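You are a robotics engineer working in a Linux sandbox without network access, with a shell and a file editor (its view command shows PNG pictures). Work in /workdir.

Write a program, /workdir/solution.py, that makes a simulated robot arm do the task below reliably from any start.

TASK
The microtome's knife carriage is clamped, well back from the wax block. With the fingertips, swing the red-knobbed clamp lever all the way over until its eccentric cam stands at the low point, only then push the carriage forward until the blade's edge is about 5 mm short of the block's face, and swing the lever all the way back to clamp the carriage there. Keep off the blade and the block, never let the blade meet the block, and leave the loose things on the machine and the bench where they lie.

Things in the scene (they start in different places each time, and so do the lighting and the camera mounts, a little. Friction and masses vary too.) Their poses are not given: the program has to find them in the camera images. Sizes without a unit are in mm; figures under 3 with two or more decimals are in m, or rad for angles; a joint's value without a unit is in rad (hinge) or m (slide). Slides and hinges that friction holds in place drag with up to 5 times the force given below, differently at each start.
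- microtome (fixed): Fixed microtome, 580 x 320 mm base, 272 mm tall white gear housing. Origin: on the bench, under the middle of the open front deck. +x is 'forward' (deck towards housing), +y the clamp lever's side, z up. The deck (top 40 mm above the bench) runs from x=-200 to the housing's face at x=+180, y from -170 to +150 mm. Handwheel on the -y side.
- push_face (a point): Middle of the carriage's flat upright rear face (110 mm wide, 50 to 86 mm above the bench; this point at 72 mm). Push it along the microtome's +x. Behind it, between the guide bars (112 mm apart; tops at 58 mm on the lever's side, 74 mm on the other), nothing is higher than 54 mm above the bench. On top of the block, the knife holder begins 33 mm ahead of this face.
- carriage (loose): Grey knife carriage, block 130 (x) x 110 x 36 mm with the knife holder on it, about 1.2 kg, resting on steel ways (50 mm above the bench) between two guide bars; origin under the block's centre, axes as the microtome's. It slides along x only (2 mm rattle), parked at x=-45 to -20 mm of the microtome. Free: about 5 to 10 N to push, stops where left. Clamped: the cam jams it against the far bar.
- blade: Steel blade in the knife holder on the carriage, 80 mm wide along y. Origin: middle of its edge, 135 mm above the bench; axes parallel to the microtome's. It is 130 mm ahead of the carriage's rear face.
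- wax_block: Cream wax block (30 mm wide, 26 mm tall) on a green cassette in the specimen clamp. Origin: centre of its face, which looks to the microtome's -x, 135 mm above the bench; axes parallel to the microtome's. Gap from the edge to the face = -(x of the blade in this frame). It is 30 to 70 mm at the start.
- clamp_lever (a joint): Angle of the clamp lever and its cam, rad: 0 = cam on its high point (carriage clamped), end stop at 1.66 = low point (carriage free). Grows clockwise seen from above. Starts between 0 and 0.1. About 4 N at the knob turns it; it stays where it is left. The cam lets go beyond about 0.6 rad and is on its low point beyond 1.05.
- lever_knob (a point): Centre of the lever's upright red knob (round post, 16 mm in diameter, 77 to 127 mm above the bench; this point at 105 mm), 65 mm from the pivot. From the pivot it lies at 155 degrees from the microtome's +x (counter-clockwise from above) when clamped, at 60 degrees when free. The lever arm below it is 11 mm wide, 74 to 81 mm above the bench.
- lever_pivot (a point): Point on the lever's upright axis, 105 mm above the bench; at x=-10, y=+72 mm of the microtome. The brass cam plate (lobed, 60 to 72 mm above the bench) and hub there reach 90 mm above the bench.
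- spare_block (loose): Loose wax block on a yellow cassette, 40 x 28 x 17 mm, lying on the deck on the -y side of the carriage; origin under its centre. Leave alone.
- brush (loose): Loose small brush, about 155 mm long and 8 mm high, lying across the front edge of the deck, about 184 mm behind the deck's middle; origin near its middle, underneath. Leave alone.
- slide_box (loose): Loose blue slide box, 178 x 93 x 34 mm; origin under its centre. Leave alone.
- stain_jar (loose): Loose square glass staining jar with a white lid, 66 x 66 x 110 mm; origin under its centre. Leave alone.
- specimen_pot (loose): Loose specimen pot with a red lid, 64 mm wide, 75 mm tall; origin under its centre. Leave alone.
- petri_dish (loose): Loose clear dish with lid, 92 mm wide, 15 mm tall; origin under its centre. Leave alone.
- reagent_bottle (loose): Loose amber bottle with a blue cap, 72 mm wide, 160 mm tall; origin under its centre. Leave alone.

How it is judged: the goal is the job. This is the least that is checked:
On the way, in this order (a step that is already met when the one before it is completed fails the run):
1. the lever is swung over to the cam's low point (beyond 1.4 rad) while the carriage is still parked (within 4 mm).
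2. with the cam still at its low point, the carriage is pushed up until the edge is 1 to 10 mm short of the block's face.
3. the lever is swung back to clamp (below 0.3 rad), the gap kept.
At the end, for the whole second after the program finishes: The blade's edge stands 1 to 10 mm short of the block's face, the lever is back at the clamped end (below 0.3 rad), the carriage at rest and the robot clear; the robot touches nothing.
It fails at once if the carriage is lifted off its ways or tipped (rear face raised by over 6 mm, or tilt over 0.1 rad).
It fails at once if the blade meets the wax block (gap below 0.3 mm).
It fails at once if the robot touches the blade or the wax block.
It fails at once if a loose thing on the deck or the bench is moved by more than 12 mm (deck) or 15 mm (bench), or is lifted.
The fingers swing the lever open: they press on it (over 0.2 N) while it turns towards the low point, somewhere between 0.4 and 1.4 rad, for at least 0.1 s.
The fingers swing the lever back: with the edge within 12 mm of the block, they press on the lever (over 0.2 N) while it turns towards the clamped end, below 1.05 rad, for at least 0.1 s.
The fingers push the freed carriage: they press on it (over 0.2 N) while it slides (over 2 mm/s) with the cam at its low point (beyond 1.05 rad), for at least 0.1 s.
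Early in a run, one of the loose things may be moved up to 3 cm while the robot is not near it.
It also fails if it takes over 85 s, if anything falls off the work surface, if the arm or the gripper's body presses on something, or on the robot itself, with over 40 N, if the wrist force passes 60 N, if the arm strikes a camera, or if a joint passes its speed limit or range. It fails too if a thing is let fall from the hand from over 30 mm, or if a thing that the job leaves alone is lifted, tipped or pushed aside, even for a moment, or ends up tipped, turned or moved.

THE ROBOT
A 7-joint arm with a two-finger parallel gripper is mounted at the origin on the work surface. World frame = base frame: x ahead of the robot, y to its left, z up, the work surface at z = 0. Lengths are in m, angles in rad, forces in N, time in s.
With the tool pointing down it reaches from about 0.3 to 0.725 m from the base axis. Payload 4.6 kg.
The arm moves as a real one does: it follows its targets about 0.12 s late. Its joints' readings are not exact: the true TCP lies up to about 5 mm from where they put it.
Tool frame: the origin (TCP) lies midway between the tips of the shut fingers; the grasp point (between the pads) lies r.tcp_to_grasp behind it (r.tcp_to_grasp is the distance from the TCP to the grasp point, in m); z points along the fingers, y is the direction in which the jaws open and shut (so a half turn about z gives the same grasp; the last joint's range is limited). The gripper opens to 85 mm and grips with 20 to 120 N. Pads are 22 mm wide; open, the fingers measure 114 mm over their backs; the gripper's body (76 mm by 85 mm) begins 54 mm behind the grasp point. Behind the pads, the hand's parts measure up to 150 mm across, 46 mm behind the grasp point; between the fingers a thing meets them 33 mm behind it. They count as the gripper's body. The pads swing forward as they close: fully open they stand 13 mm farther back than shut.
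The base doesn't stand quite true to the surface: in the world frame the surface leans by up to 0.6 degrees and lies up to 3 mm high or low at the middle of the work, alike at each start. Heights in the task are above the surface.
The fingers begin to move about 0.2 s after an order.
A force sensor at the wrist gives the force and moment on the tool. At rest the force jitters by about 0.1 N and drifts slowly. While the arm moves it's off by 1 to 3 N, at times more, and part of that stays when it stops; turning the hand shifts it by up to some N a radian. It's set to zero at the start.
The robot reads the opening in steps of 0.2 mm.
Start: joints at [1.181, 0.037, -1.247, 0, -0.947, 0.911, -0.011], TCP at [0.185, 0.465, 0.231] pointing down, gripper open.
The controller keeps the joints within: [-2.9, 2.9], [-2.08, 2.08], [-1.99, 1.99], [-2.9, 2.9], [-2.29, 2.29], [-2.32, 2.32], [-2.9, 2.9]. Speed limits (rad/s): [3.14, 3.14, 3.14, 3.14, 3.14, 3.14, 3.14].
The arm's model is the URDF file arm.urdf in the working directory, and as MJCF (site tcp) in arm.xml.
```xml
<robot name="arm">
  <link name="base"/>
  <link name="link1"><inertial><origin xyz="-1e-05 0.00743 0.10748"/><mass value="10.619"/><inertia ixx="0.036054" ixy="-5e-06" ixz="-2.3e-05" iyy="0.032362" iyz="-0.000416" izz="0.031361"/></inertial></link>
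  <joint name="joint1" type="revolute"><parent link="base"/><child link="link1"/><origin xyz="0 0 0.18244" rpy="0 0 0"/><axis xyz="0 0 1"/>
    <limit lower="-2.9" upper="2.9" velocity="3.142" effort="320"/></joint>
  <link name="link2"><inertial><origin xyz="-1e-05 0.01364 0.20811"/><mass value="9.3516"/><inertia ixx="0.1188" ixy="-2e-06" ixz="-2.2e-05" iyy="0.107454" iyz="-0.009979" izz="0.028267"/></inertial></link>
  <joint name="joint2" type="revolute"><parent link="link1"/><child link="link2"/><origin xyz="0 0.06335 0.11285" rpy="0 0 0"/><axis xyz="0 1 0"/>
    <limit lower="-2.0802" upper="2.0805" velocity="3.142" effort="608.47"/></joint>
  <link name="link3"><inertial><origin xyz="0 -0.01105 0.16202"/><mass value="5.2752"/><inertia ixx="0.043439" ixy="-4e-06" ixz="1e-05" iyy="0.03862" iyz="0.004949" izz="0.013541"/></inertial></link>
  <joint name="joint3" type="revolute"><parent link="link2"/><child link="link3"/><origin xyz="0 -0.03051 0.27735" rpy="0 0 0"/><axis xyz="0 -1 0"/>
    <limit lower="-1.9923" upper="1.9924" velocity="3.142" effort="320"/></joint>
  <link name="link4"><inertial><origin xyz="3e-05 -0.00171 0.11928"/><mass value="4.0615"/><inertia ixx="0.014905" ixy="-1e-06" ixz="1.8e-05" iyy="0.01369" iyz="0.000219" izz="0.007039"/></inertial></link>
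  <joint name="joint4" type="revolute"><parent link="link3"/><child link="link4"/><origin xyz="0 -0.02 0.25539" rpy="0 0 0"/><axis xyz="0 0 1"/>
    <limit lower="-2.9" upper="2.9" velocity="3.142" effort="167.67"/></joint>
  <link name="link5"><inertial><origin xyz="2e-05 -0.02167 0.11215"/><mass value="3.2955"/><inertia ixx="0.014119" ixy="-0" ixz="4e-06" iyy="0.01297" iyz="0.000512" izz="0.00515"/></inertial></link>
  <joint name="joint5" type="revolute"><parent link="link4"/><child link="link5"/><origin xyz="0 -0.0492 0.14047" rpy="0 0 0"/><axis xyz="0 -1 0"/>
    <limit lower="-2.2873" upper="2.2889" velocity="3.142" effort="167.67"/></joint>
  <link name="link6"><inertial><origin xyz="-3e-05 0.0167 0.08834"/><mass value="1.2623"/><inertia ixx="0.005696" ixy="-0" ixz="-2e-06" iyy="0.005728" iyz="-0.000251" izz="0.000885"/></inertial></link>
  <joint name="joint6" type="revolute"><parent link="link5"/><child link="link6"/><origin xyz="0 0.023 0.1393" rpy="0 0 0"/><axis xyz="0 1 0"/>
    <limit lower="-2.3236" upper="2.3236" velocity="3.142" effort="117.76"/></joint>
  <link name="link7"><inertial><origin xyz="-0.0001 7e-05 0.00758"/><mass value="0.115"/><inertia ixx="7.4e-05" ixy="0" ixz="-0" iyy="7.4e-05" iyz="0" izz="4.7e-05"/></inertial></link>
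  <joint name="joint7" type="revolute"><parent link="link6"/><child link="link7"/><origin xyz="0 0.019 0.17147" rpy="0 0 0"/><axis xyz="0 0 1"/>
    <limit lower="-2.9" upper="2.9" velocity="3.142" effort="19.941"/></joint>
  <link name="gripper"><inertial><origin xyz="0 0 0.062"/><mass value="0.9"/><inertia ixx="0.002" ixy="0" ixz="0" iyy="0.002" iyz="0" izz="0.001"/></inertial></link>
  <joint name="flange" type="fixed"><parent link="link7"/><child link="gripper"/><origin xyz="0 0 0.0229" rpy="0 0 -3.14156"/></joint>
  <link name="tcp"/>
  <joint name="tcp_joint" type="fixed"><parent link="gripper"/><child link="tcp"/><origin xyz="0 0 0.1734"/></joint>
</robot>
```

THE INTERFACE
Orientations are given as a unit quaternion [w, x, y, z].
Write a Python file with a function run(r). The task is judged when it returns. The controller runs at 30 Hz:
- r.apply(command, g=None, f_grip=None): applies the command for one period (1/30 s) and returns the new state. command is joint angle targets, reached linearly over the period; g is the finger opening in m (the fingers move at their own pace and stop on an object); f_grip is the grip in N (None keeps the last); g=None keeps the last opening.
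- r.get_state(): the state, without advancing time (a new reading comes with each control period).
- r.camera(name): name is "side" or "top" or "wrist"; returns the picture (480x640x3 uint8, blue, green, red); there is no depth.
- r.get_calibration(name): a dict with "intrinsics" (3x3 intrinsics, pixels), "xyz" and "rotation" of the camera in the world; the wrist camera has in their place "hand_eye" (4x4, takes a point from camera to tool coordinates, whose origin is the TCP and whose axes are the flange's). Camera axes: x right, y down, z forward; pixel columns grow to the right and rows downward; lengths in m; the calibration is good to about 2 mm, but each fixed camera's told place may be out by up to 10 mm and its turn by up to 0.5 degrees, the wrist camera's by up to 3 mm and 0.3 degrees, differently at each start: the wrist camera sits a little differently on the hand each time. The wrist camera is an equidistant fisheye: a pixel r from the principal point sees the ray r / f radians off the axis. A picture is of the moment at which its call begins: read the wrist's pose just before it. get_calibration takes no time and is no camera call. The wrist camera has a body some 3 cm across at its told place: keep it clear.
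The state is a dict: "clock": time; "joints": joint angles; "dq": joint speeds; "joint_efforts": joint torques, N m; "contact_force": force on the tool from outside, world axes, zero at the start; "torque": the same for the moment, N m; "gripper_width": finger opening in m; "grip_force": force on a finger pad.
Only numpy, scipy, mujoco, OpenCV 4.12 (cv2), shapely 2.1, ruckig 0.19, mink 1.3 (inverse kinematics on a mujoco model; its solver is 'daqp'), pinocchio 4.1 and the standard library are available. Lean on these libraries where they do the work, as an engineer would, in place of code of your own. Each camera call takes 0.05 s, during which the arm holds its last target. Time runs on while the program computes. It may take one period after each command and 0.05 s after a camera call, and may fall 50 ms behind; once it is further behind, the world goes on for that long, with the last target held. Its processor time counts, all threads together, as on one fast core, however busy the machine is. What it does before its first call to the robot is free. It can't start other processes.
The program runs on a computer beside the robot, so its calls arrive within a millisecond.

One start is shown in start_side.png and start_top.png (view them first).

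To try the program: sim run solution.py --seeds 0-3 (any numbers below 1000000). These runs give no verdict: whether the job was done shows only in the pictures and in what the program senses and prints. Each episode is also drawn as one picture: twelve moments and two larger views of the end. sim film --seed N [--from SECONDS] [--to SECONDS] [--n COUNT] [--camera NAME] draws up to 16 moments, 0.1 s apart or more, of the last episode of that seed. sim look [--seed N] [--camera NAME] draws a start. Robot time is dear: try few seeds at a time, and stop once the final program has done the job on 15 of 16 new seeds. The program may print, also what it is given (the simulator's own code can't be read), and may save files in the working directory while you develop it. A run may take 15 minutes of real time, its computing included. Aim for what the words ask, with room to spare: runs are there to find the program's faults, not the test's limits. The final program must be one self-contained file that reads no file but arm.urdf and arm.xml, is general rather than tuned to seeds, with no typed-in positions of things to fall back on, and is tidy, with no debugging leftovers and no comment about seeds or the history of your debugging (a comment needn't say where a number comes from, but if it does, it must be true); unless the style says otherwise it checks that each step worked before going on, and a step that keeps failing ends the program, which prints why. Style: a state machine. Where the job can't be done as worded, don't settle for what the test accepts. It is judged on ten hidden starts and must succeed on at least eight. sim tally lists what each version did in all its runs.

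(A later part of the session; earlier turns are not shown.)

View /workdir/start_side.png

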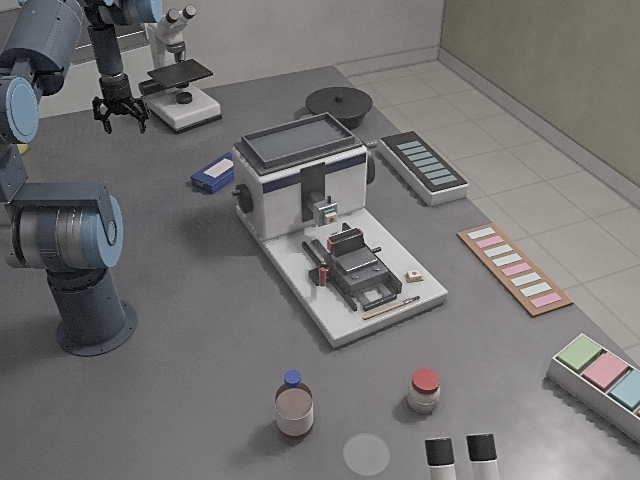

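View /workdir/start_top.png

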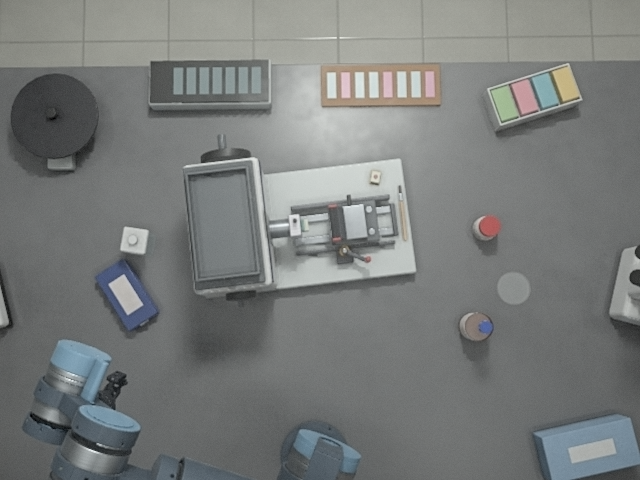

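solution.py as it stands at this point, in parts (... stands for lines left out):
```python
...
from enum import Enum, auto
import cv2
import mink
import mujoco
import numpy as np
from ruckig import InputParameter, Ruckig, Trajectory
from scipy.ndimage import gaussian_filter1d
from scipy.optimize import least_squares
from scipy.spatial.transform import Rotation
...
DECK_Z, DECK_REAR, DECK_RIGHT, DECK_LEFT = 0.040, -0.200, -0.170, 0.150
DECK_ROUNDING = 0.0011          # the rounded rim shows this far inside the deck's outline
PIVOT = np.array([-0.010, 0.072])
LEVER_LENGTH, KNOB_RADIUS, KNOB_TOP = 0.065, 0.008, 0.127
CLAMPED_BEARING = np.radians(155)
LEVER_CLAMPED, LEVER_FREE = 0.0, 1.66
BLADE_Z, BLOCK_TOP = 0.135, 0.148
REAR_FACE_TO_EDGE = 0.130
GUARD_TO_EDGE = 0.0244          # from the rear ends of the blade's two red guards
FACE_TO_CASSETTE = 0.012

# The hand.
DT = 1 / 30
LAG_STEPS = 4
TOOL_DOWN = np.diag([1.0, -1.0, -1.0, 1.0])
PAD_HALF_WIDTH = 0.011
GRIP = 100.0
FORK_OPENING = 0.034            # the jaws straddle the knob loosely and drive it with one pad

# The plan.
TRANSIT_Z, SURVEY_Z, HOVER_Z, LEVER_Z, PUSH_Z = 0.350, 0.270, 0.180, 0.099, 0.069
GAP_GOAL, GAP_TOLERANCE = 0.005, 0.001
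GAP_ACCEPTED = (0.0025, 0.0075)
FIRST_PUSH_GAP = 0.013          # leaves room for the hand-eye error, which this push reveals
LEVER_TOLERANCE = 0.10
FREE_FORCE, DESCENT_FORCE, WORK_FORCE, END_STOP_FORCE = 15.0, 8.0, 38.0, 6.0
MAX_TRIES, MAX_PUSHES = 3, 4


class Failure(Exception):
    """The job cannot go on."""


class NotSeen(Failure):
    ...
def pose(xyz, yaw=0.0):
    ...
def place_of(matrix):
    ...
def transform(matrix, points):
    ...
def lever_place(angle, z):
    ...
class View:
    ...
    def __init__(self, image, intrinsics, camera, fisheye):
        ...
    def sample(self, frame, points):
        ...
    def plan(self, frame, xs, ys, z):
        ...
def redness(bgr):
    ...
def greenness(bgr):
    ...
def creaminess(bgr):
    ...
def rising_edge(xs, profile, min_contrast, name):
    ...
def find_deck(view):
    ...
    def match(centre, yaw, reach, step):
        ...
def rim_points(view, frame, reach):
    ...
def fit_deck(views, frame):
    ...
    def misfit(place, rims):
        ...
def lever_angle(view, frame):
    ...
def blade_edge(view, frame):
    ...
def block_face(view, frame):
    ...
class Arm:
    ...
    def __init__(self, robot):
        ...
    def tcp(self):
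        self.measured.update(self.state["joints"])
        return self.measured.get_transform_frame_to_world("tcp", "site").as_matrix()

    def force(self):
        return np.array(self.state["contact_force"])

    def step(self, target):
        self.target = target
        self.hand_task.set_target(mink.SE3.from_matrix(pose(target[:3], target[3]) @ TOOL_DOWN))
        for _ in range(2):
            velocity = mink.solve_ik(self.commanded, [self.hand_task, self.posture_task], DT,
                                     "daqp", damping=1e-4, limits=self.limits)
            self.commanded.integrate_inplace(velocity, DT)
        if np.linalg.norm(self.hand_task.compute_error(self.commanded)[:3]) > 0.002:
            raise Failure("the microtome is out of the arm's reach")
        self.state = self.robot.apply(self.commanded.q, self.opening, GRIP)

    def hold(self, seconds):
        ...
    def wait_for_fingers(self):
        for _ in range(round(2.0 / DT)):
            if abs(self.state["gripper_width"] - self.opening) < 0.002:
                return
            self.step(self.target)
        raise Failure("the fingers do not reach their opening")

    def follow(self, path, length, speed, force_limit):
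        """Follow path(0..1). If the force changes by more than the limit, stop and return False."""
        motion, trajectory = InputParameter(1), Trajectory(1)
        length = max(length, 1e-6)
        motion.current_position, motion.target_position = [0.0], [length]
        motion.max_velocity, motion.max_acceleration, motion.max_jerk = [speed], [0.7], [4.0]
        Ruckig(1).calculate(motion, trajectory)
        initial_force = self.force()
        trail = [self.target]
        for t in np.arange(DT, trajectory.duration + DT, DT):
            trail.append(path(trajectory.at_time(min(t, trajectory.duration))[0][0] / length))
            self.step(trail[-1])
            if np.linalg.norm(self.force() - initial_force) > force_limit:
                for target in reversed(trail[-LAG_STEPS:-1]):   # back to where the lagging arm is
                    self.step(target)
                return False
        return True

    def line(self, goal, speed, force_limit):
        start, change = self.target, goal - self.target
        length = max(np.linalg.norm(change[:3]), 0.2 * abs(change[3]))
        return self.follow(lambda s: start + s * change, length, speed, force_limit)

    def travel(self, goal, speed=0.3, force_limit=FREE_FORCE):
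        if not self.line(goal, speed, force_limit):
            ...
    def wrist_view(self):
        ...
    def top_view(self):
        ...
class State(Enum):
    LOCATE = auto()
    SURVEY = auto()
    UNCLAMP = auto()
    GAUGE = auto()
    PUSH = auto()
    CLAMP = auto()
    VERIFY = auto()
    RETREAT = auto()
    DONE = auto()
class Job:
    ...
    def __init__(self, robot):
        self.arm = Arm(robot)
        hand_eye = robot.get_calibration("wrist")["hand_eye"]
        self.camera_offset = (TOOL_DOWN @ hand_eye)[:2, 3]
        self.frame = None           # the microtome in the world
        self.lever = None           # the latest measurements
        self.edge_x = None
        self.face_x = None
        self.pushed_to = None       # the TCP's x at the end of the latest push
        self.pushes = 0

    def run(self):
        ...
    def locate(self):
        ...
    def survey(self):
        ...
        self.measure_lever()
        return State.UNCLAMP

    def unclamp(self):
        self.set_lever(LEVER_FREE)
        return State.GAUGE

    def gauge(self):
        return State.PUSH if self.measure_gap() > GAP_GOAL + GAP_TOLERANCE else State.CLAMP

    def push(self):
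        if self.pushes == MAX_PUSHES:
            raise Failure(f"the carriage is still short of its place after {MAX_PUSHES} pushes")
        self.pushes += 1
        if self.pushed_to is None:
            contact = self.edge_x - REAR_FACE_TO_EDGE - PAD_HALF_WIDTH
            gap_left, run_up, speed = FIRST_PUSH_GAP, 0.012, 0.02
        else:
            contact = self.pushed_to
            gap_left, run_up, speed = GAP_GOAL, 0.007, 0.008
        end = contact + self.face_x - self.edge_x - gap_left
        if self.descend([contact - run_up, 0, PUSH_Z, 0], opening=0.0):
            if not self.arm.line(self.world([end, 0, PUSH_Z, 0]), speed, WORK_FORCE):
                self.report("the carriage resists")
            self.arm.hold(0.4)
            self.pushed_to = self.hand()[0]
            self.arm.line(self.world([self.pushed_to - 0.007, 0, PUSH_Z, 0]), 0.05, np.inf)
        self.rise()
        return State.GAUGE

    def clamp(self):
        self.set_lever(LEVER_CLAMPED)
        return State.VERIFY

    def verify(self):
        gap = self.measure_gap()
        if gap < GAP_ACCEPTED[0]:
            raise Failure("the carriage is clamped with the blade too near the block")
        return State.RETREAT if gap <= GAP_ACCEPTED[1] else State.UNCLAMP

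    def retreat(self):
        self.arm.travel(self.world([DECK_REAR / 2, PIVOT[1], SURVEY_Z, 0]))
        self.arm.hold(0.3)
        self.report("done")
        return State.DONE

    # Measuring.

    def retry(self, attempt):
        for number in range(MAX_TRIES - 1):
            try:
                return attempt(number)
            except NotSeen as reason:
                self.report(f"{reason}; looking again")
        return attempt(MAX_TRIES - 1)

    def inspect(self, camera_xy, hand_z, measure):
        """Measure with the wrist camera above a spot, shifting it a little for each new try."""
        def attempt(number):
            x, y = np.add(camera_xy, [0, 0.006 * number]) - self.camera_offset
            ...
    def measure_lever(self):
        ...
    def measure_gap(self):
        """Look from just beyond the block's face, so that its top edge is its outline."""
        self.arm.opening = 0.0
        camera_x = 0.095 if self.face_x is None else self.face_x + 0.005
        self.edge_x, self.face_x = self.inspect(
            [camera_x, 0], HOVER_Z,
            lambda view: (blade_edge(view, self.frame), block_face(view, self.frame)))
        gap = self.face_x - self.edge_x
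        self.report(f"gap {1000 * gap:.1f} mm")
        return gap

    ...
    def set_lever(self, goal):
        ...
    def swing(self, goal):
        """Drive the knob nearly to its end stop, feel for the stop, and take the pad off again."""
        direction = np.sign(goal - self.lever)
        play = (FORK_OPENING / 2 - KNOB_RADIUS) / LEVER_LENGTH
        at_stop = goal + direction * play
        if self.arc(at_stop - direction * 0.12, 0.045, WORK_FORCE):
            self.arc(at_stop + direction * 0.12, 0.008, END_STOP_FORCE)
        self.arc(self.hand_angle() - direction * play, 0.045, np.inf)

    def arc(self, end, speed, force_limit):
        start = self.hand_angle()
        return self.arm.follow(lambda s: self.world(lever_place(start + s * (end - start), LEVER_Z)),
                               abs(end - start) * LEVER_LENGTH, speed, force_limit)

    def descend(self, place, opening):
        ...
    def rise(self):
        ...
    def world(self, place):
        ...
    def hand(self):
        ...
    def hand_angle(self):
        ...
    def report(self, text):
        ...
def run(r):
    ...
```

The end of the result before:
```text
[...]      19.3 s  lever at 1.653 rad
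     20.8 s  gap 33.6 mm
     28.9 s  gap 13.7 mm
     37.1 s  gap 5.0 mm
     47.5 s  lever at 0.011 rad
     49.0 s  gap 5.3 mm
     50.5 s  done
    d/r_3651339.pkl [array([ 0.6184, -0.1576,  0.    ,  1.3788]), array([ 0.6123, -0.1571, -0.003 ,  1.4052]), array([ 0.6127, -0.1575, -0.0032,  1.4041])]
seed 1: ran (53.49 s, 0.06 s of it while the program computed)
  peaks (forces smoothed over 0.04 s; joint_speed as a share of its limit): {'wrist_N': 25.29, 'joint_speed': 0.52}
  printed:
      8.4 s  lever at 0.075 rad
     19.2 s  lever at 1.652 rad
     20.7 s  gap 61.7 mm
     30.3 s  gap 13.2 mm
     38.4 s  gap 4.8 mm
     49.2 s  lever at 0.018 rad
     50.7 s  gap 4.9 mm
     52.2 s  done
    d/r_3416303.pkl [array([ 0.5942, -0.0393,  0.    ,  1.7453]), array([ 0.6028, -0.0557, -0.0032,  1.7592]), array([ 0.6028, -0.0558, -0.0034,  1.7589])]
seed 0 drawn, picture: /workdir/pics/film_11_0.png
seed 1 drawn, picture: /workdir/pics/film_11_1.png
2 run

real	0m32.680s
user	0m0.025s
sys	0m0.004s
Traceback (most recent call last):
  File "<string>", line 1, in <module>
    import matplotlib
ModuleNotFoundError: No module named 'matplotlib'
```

```bash
cd /workdir; cat > plot.py <<'E'
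from solution import *
import pickle,sys
rows=[];cl=[]
for f in sys.argv[1:]:
    F,L,V=pickle.load(open(f,'rb')); im=np.full((320,1800,3),255,np.uint8)
    for k in range(-30,31,10): cv2.line(im,(0,160-k*4),(1800,160-k*4),(200,200,200)); cv2.putText(im,str(k),(0,160-k*4),0,.4,(0,0,0))
    for t in range(10,60,2): cv2.putText(im,str(t),((t-8)*36,315),0,.4,(0,0,0))
    yaw=L[:,8]; fx=L[:,9]*np.cos(yaw)+L[:,10]*np.sin(yaw); fy=-L[:,9]*np.sin(yaw)+L[:,10]*np.cos(yaw)
    for y,c in((fx,(0,0,255)),(fy,(0,160,0)),(L[:,11],(255,0,0)),(L[:,12]*1e3,(0,0,0))):
        cv2.polylines(im,[np.int32(np.c_[(L[:,0]-8)*36,160-y*4])],False,c)
    cv2.putText(im,f,(30,15),0,.5,(0,0,0));rows.append(im)
    v=View(*V[-1][:3],True); e,b=blade_edge(v,F),block_face(v,F)
    p=v.plan(F,b+np.arange(-.035,.025,.000125),np.arange(.05,-.02,-.000125),.135).astype(np.uint8)
    for x in(e,b): X=int(round((x-b+.035)/.000125)); cv2.line(p,(X,380),(X,420),(0,255,0))
    cl.append(p)
cv2.imwrite('a.png',np.vstack(rows[:6]))
while len(cl)%4: cl.append(cl[0]*0)
cv2.imwrite('b.png',np.vstack([np.hstack(cl[i:i+4]) for i in range(0,len(cl),4)]))
E
python3 plot.py d/r_*
```

View /workdir/a.png

View /workdir/b.png

View /workdir/pics/film_11_1.png

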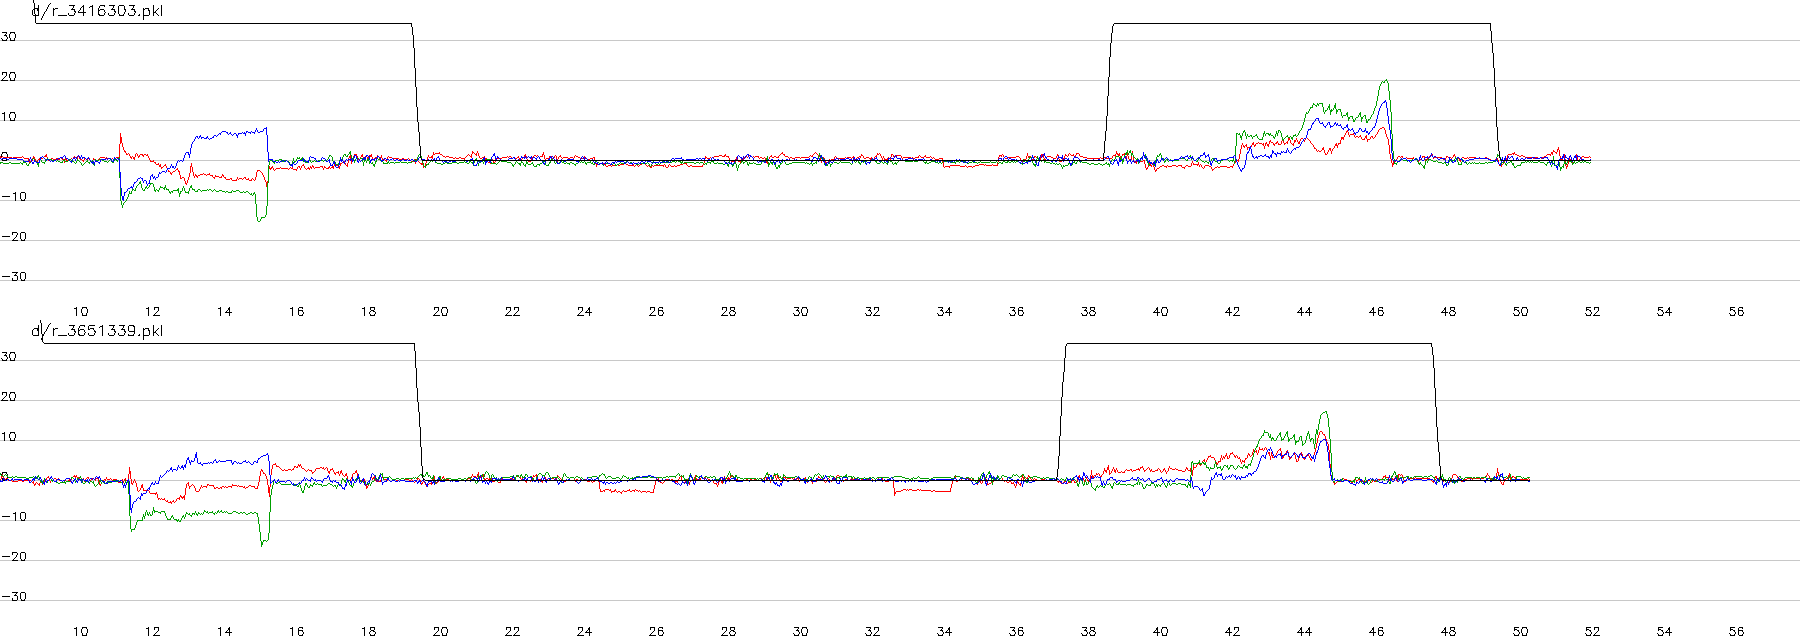

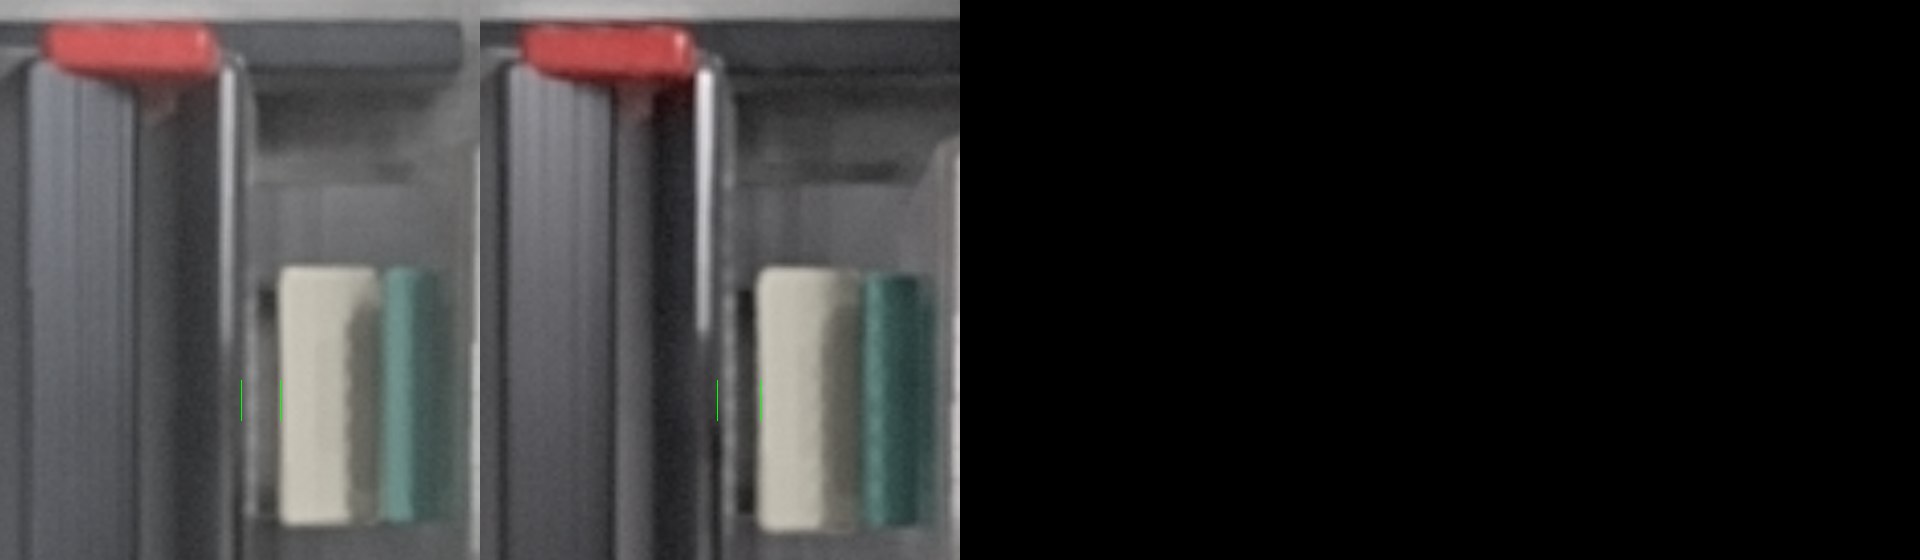

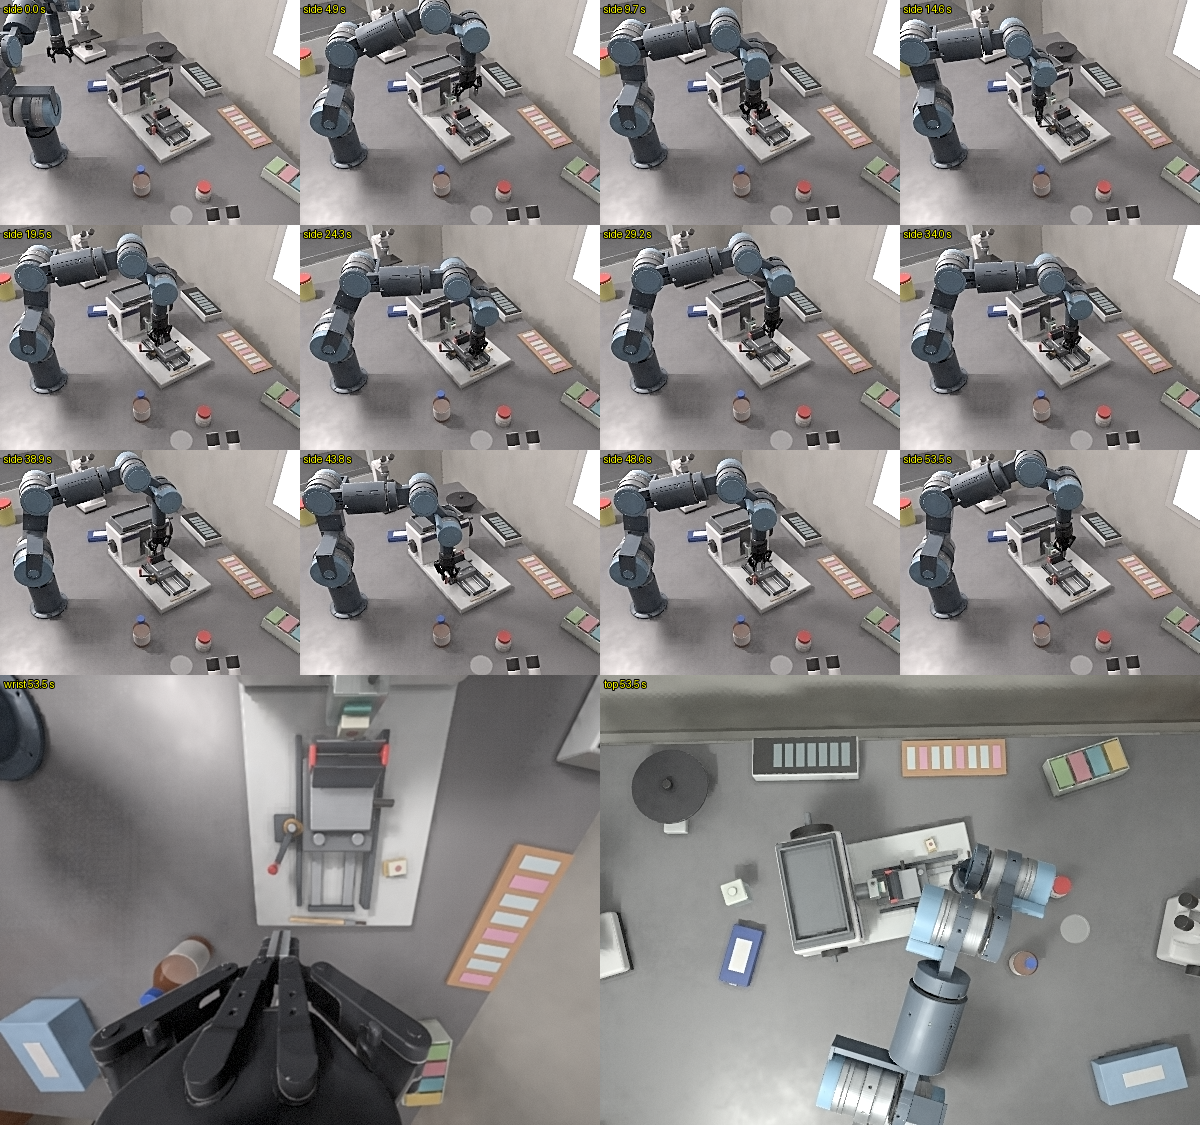

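```bash
cd /workdir; cat > ed.py <<'E'
s=open('solution.py').read()
def rep(a,b):
    global s
    assert s.count(a)==1,a
    s=s.replace(a,b)
rep("GUARD_TO_EDGE = 0.0244 ","GUARD_TO_EDGE = 0.024  ")
rep("FREE_FORCE, DESCENT_FORCE, WORK_FORCE, END_STOP_FORCE = 15.0, 8.0, 38.0, 6.0\nMAX_TRIES, MAX_PUSHES = 3, 4",
"FREE_FORCE, DESCENT_FORCE, PUSH_FORCE, LEVER_FORCE = 15.0, 8.0, 35.0, 48.0\nEND_STOP_FORCE = 5.0            # over the lever's running drag\nMAX_TRIES, MAX_PUSHES, MAX_CLAMPINGS = 3, 4, 2")
rep('''    def step(self, target):''','''    def jaw_force(self):
        """The size of the force along the direction in which the jaws open."""
        return abs(self.force() @ self.tcp()[:3, 1])

    def step(self, target):''')
rep('''speed, force_limit):
        """Follow path(0..1). If the force changes by more than the limit, stop and return False."""''','''speed, blocked):
        """Follow path(0..1). As soon as blocked() holds, stop and return False."""''')
rep("        initial_force = self.force()\n","")
rep("if np.linalg.norm(self.force() - initial_force) > force_limit:","if blocked():")
rep('''        start, change = self.target, goal - self.target
''','''        """Move straight to the goal. False if the force changes by more than the limit first."""
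        start, change, start_force = self.target, goal - self.target, self.force()
''')
rep("length, speed, force_limit)\n\n    def travel","length, speed,\n                           lambda: np.linalg.norm(self.force() - start_force) > force_limit)\n\n    def travel")
rep('''        if self.arc(at_stop - direction * 0.12, 0.045, WORK_FORCE):
            self.arc(at_stop + direction * 0.12, 0.008, END_STOP_FORCE)
        self.arc(self.hand_angle() - direction * play, 0.045, np.inf)

    def arc(self, end, speed, force_limit):''','''        drag = []

        def jammed():
            drag.append(self.arm.jaw_force())
            return np.linalg.norm(self.arm.force()) > LEVER_FORCE

        if self.arc(at_stop - direction * 0.12, 0.045, jammed):
            stop_force = np.mean(drag[-6:]) + END_STOP_FORCE
            self.arc(at_stop + direction * 0.12, 0.008, lambda: jammed() or drag[-1] > stop_force)
        self.arc(self.hand_angle() - direction * play, 0.045, lambda: False)

    def arc(self, end, speed, blocked):''')
rep("stop_force = np.mean(drag[-6:]) + END_STOP_FORCE","self.lever_drag = max(self.lever_drag, np.mean(drag[-6:]))\n            stop_force = self.lever_drag + END_STOP_FORCE")
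rep("LEVER_LENGTH, speed, force_limit)","LEVER_LENGTH, speed, blocked)")
rep('''        self.pushed_to = None       # the TCP's x at the end of the latest push
        self.pushes = 0
''','''        self.lever_drag = 0.0
        self.tcp_to_edge = None     # while pushing; learnt from the first push
        self.pushes = 0
        self.clampings = 0
''')
a=s.index("    def gauge(self)");b=s.index("    def retreat(self)")
s=s[:a]+'''    def gauge(self):
        self.measure_gap()
        return self.push_or_clamp()

    def push(self):
        if self.pushes == MAX_PUSHES:
            raise Failure(f"the carriage is still short of its place after {MAX_PUSHES} pushes")
        self.pushes += 1
        if self.tcp_to_edge is None:
            tcp_to_edge = REAR_FACE_TO_EDGE + PAD_HALF_WIDTH
            gap_left, run_up, speed = FIRST_PUSH_GAP, 0.012, 0.02
        else:
            tcp_to_edge = self.tcp_to_edge
            gap_left, run_up, speed = GAP_GOAL, 0.007, 0.008
        if not self.descend([self.edge_x - tcp_to_edge - run_up, 0, PUSH_Z, 0], opening=0.0):
            self.rise()
            return State.GAUGE
        end = self.face_x - gap_left - tcp_to_edge
        slid = self.arm.line(self.world([end, 0, PUSH_Z, 0]), speed, PUSH_FORCE)
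        self.arm.hold(0.4)
        self.arm.line(self.world([self.hand()[0] - 0.007, 0, PUSH_Z, 0]), 0.05, np.inf)
        self.rise()
        self.measure_gap()
        if slid:
            self.tcp_to_edge = self.edge_x - end
        else:
            self.report("the carriage resisted")
        return self.push_or_clamp()

    def push_or_clamp(self):
        return State.PUSH if self.gap() > GAP_GOAL + GAP_TOLERANCE else State.CLAMP

    def clamp(self):
        self.clampings += 1
        self.set_lever(LEVER_CLAMPED)
        return State.VERIFY

    def verify(self):
        self.measure_gap()
        if self.gap() < GAP_ACCEPTED[0]:
            raise Failure("the carriage is clamped with the blade too near the block")
        if self.gap() <= GAP_ACCEPTED[1]:
            return State.RETREAT
        if self.clampings == MAX_CLAMPINGS:
            raise Failure("clamping keeps widening the gap")
        return State.UNCLAMP

'''+s[b:]
rep('''        gap = self.face_x - self.edge_x
        self.report(f"gap {1000 * gap:.1f} mm")
        return gap
''','''        self.report(f"gap {1000 * self.gap():.1f} mm")

    def gap(self):
        return self.face_x - self.edge_x
''')
open('solution.py','w').write(s)
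E
python3 ed.py; cat solution.py tail.py > dev.py; rm d/r_*; sim run dev.py --seeds 2-7; python3 plot.py d/r_*
cat > margins.py <<'E'
import solution as S,pickle,glob,numpy as np
from solution import *
o=S.rising_edge; C={}
def re(xs,p,m,n):
    q=gaussian_filter1d(p,1.5);k=q.argmax();C.setdefault(n,[]).append(q[k]-np.percentile(q[:k+1],20));x=o(xs,p,m,n);C['last'+n]=x;return x
S.rising_edge=re
for f in sorted(glob.glob('d/r_*')):
    C.clear();F,L,V=pickle.load(open(f,'rb'));V=[View(*v[:3],True) for v in V];th=[];e=[]
    for v in V[2:]:
        if transform(np.linalg.inv(F),v.camera[:3,3])[1]>.04:
            lever_angle(v,F)
            if len(e)<2:
                try:e.append(blade_edge(v,F))
                except NotSeen as x:e.append(np.nan)
        else: blade_edge(v,F);b=block_face(v,F);th.append(C['lastthe green cassette']-b)
    print(f,{k[4:]:int(min(v)) for k,v in C.items() if k[:4]!='last'},(np.array(th)*1e3).round(1),'face',round(b*1e3,1),'parked',(np.array(e)*1e3).round(1),'qmax',abs(L[:,13:]).max(0).round(1))
E
python3 margins.py
```

View /workdir/a.png

View /workdir/b.png

```text
seed 2: ran (52.08 s, 0.05 s of it while the program computed)
  peaks (forces smoothed over 0.04 s; joint_speed as a share of its limit): {'wrist_N': 22.41, 'joint_speed': 0.52}
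  printed:
      8.6 s  lever at 0.053 rad
     19.0 s  lever at 1.640 rad
     20.5 s  gap 44.4 mm
     29.2 s  gap 14.9 mm
     37.6 s  gap 5.2 mm
     47.8 s  lever at 0.026 rad
     49.3 s  gap 5.0 mm
     50.8 s  done
    d/r_3563036.pkl [array([ 0.601 , -0.1558,  0.    ,  1.4137]), array([ 0.5919, -0.1538, -0.0042,  1.4296]), array([ 0.5919, -0.1539, -0.0042,  1.429 ])]
seed 3: ran (53.29 s, 0.06 s of it while the program computed)
  peaks (forces smoothed over 0.04 s; joint_speed as a share of its limit): {'wrist_N': 25.67, 'joint_speed': 0.51}
  printed:
      8.6 s  lever at 0.084 rad
     19.1 s  lever at 1.658 rad
     20.6 s  gap 64.9 mm
     30.3 s  gap 12.5 mm
     38.4 s  gap 5.1 mm
     49.0 s  lever at 0.012 rad
     50.5 s  gap 4.1 mm
     52.0 s  done
    d/r_3699378.pkl [array([ 0.5822, -0.1741,  0.    ,  1.6057]), array([ 0.5798, -0.1609, -0.0027,  1.6192]), array([ 0.5801, -0.1611, -0.003 ,  1.6186])]
seed 4: ran (52.15 s, 0.05 s of it while the program computed)
  peaks (forces smoothed over 0.04 s; joint_speed as a share of its limit): {'wrist_N': 28.29, 'joint_speed': 0.52}
  printed:
      8.5 s  lever at 0.105 rad
     18.9 s  lever at 1.641 rad
     20.4 s  gap 46.8 mm
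     29.2 s  gap 12.6 mm
     37.3 s  gap 4.9 mm
     47.9 s  lever at 0.019 rad
     49.4 s  gap 3.6 mm
     50.9 s  done
    d/r_3450046.pkl [array([ 0.6239, -0.117 ,  0.    ,  1.4137]), array([ 0.6304, -0.119 , -0.0061,  1.4306]), array([ 0.6307, -0.1194, -0.0065,  1.4296])]
seed 5: ran (51.86 s, 0.06 s of it while the program computed)
  peaks (forces smoothed over 0.04 s; joint_speed as a share of its limit): {'wrist_N': 27.15, 'joint_speed': 0.52}
  printed:
      8.4 s  lever at 0.023 rad
     18.4 s  lever at 1.638 rad
     19.9 s  gap 55.7 mm
     29.2 s  gap 10.7 mm
     37.0 s  gap 4.9 mm
     47.6 s  lever at 0.027 rad
     49.1 s  gap 5.1 mm
     50.6 s  done
    d/r_3555711.pkl [array([ 0.6204, -0.079 ,  0.    ,  1.501 ]), array([ 0.6241, -0.0726, -0.0049,  1.5023]), array([ 0.6242, -0.073 , -0.0053,  1.5021])]
seed 6: ran (51.86 s, 0.06 s of it while the program computed)
  peaks (forces smoothed over 0.04 s; joint_speed as a share of its limit): {'wrist_N': 30.37, 'joint_speed': 0.52}
  printed:
      8.4 s  lever at 0.095 rad
     18.9 s  lever at 1.646 rad
     20.4 s  gap 43.6 mm
     29.0 s  gap 12.5 mm
     37.0 s  gap 5.2 mm
     47.6 s  lever at 0.018 rad
     49.1 s  gap 5.1 mm
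     50.6 s  done
    d/r_3806302.pkl [array([ 0.5927, -0.0708,  0.    ,  1.7279]), array([ 5.9340e-01, -6.4600e-02, -1.6000e-03,  1.7274e+00]), array([ 0.5937, -0.0648, -0.0019,  1.7259])]
seed 7: ran (52.56 s, 0.06 s of it while the program computed)
  peaks (forces smoothed over 0.04 s; joint_speed as a share of its limit): {'wrist_N': 28.37, 'joint_speed': 0.52}
  printed:
      8.3 s  lever at 0.093 rad
     18.9 s  lever at 1.657 rad
     20.4 s  gap 54.6 mm
     29.6 s  gap 13.0 mm
     37.7 s  gap 5.0 mm
     48.3 s  lever at 0.012 rad
     49.8 s  gap 4.9 mm
     51.3 s  done
    d/r_3398621.pkl [array([ 0.6179, -0.0664,  0.    ,  1.4835]), array([ 0.6111, -0.0622, -0.003 ,  1.4863]), array([ 0.6111, -0.0622, -0.0033,  1.4859])]
seed 2 drawn, picture: /workdir/pics/film_17_2.png
seed 3 drawn, picture: /workdir/pics/film_17_3.png
seed 4 drawn, picture: /workdir/pics/film_17_4.png
seed 5 drawn, picture: /workdir/pics/film_17_5.png
seed 6 drawn, picture: /workdir/pics/film_17_6.png
seed 7 drawn, picture: /workdir/pics/film_17_7.png
6 run
d/r_3398621.pkl {"lever's knob": 118, "blade's guards": 96, 'green cassette': 43, 'wax block': 14} [12.  12.4 12.5 12.5] face 82.3 parked [27.7 26.8] qmax [1.2 0.5 1.6 0.  1.1 1.3 1.9]
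d/r_3450046.pkl {"lever's knob": 97, "blade's guards": 96, 'green cassette': 37, 'wax block': 13} [12.  12.3 12.6 12.6] face 80.9 parked [35.1 33.6] qmax [1.2 0.6 1.5 0.  1.1 1.3 1.9]
d/r_3555711.pkl {"lever's knob": 109, "blade's guards": 109, 'green cassette': 34, 'wax block': 15} [11.6 12.  12.3 12.1] face 73.9 parked [21.2 16.9] qmax [1.2 0.6 1.5 0.  1.1 1.3 1.9]
d/r_3563036.pkl {"lever's knob": 101, "blade's guards": 94, 'green cassette': 30, 'wax block': 14} [11.8 12.1 11.9 12.1] face 79.0 parked [34.6 33.2] qmax [1.2 0.5 1.6 0.  1.2 1.3 1.9]
d/r_3699378.pkl {"lever's knob": 105, "blade's guards": 105, 'green cassette': 30, 'wax block': 15} [12.2 12.1 12.5 12.1] face 87.6 parked [22.7 21.5] qmax [1.2 0.6 1.6 0.  1.2 1.4 2.1]
d/r_3806302.pkl {"lever's knob": 90, "blade's guards": 82, 'green cassette': 30, 'wax block': 11} [11.9 12.2 12.  12.1] face 83.1 parked [40.7 38.3] qmax [1.2 0.5 1.6 0.  1.1 1.3 2.1]
```

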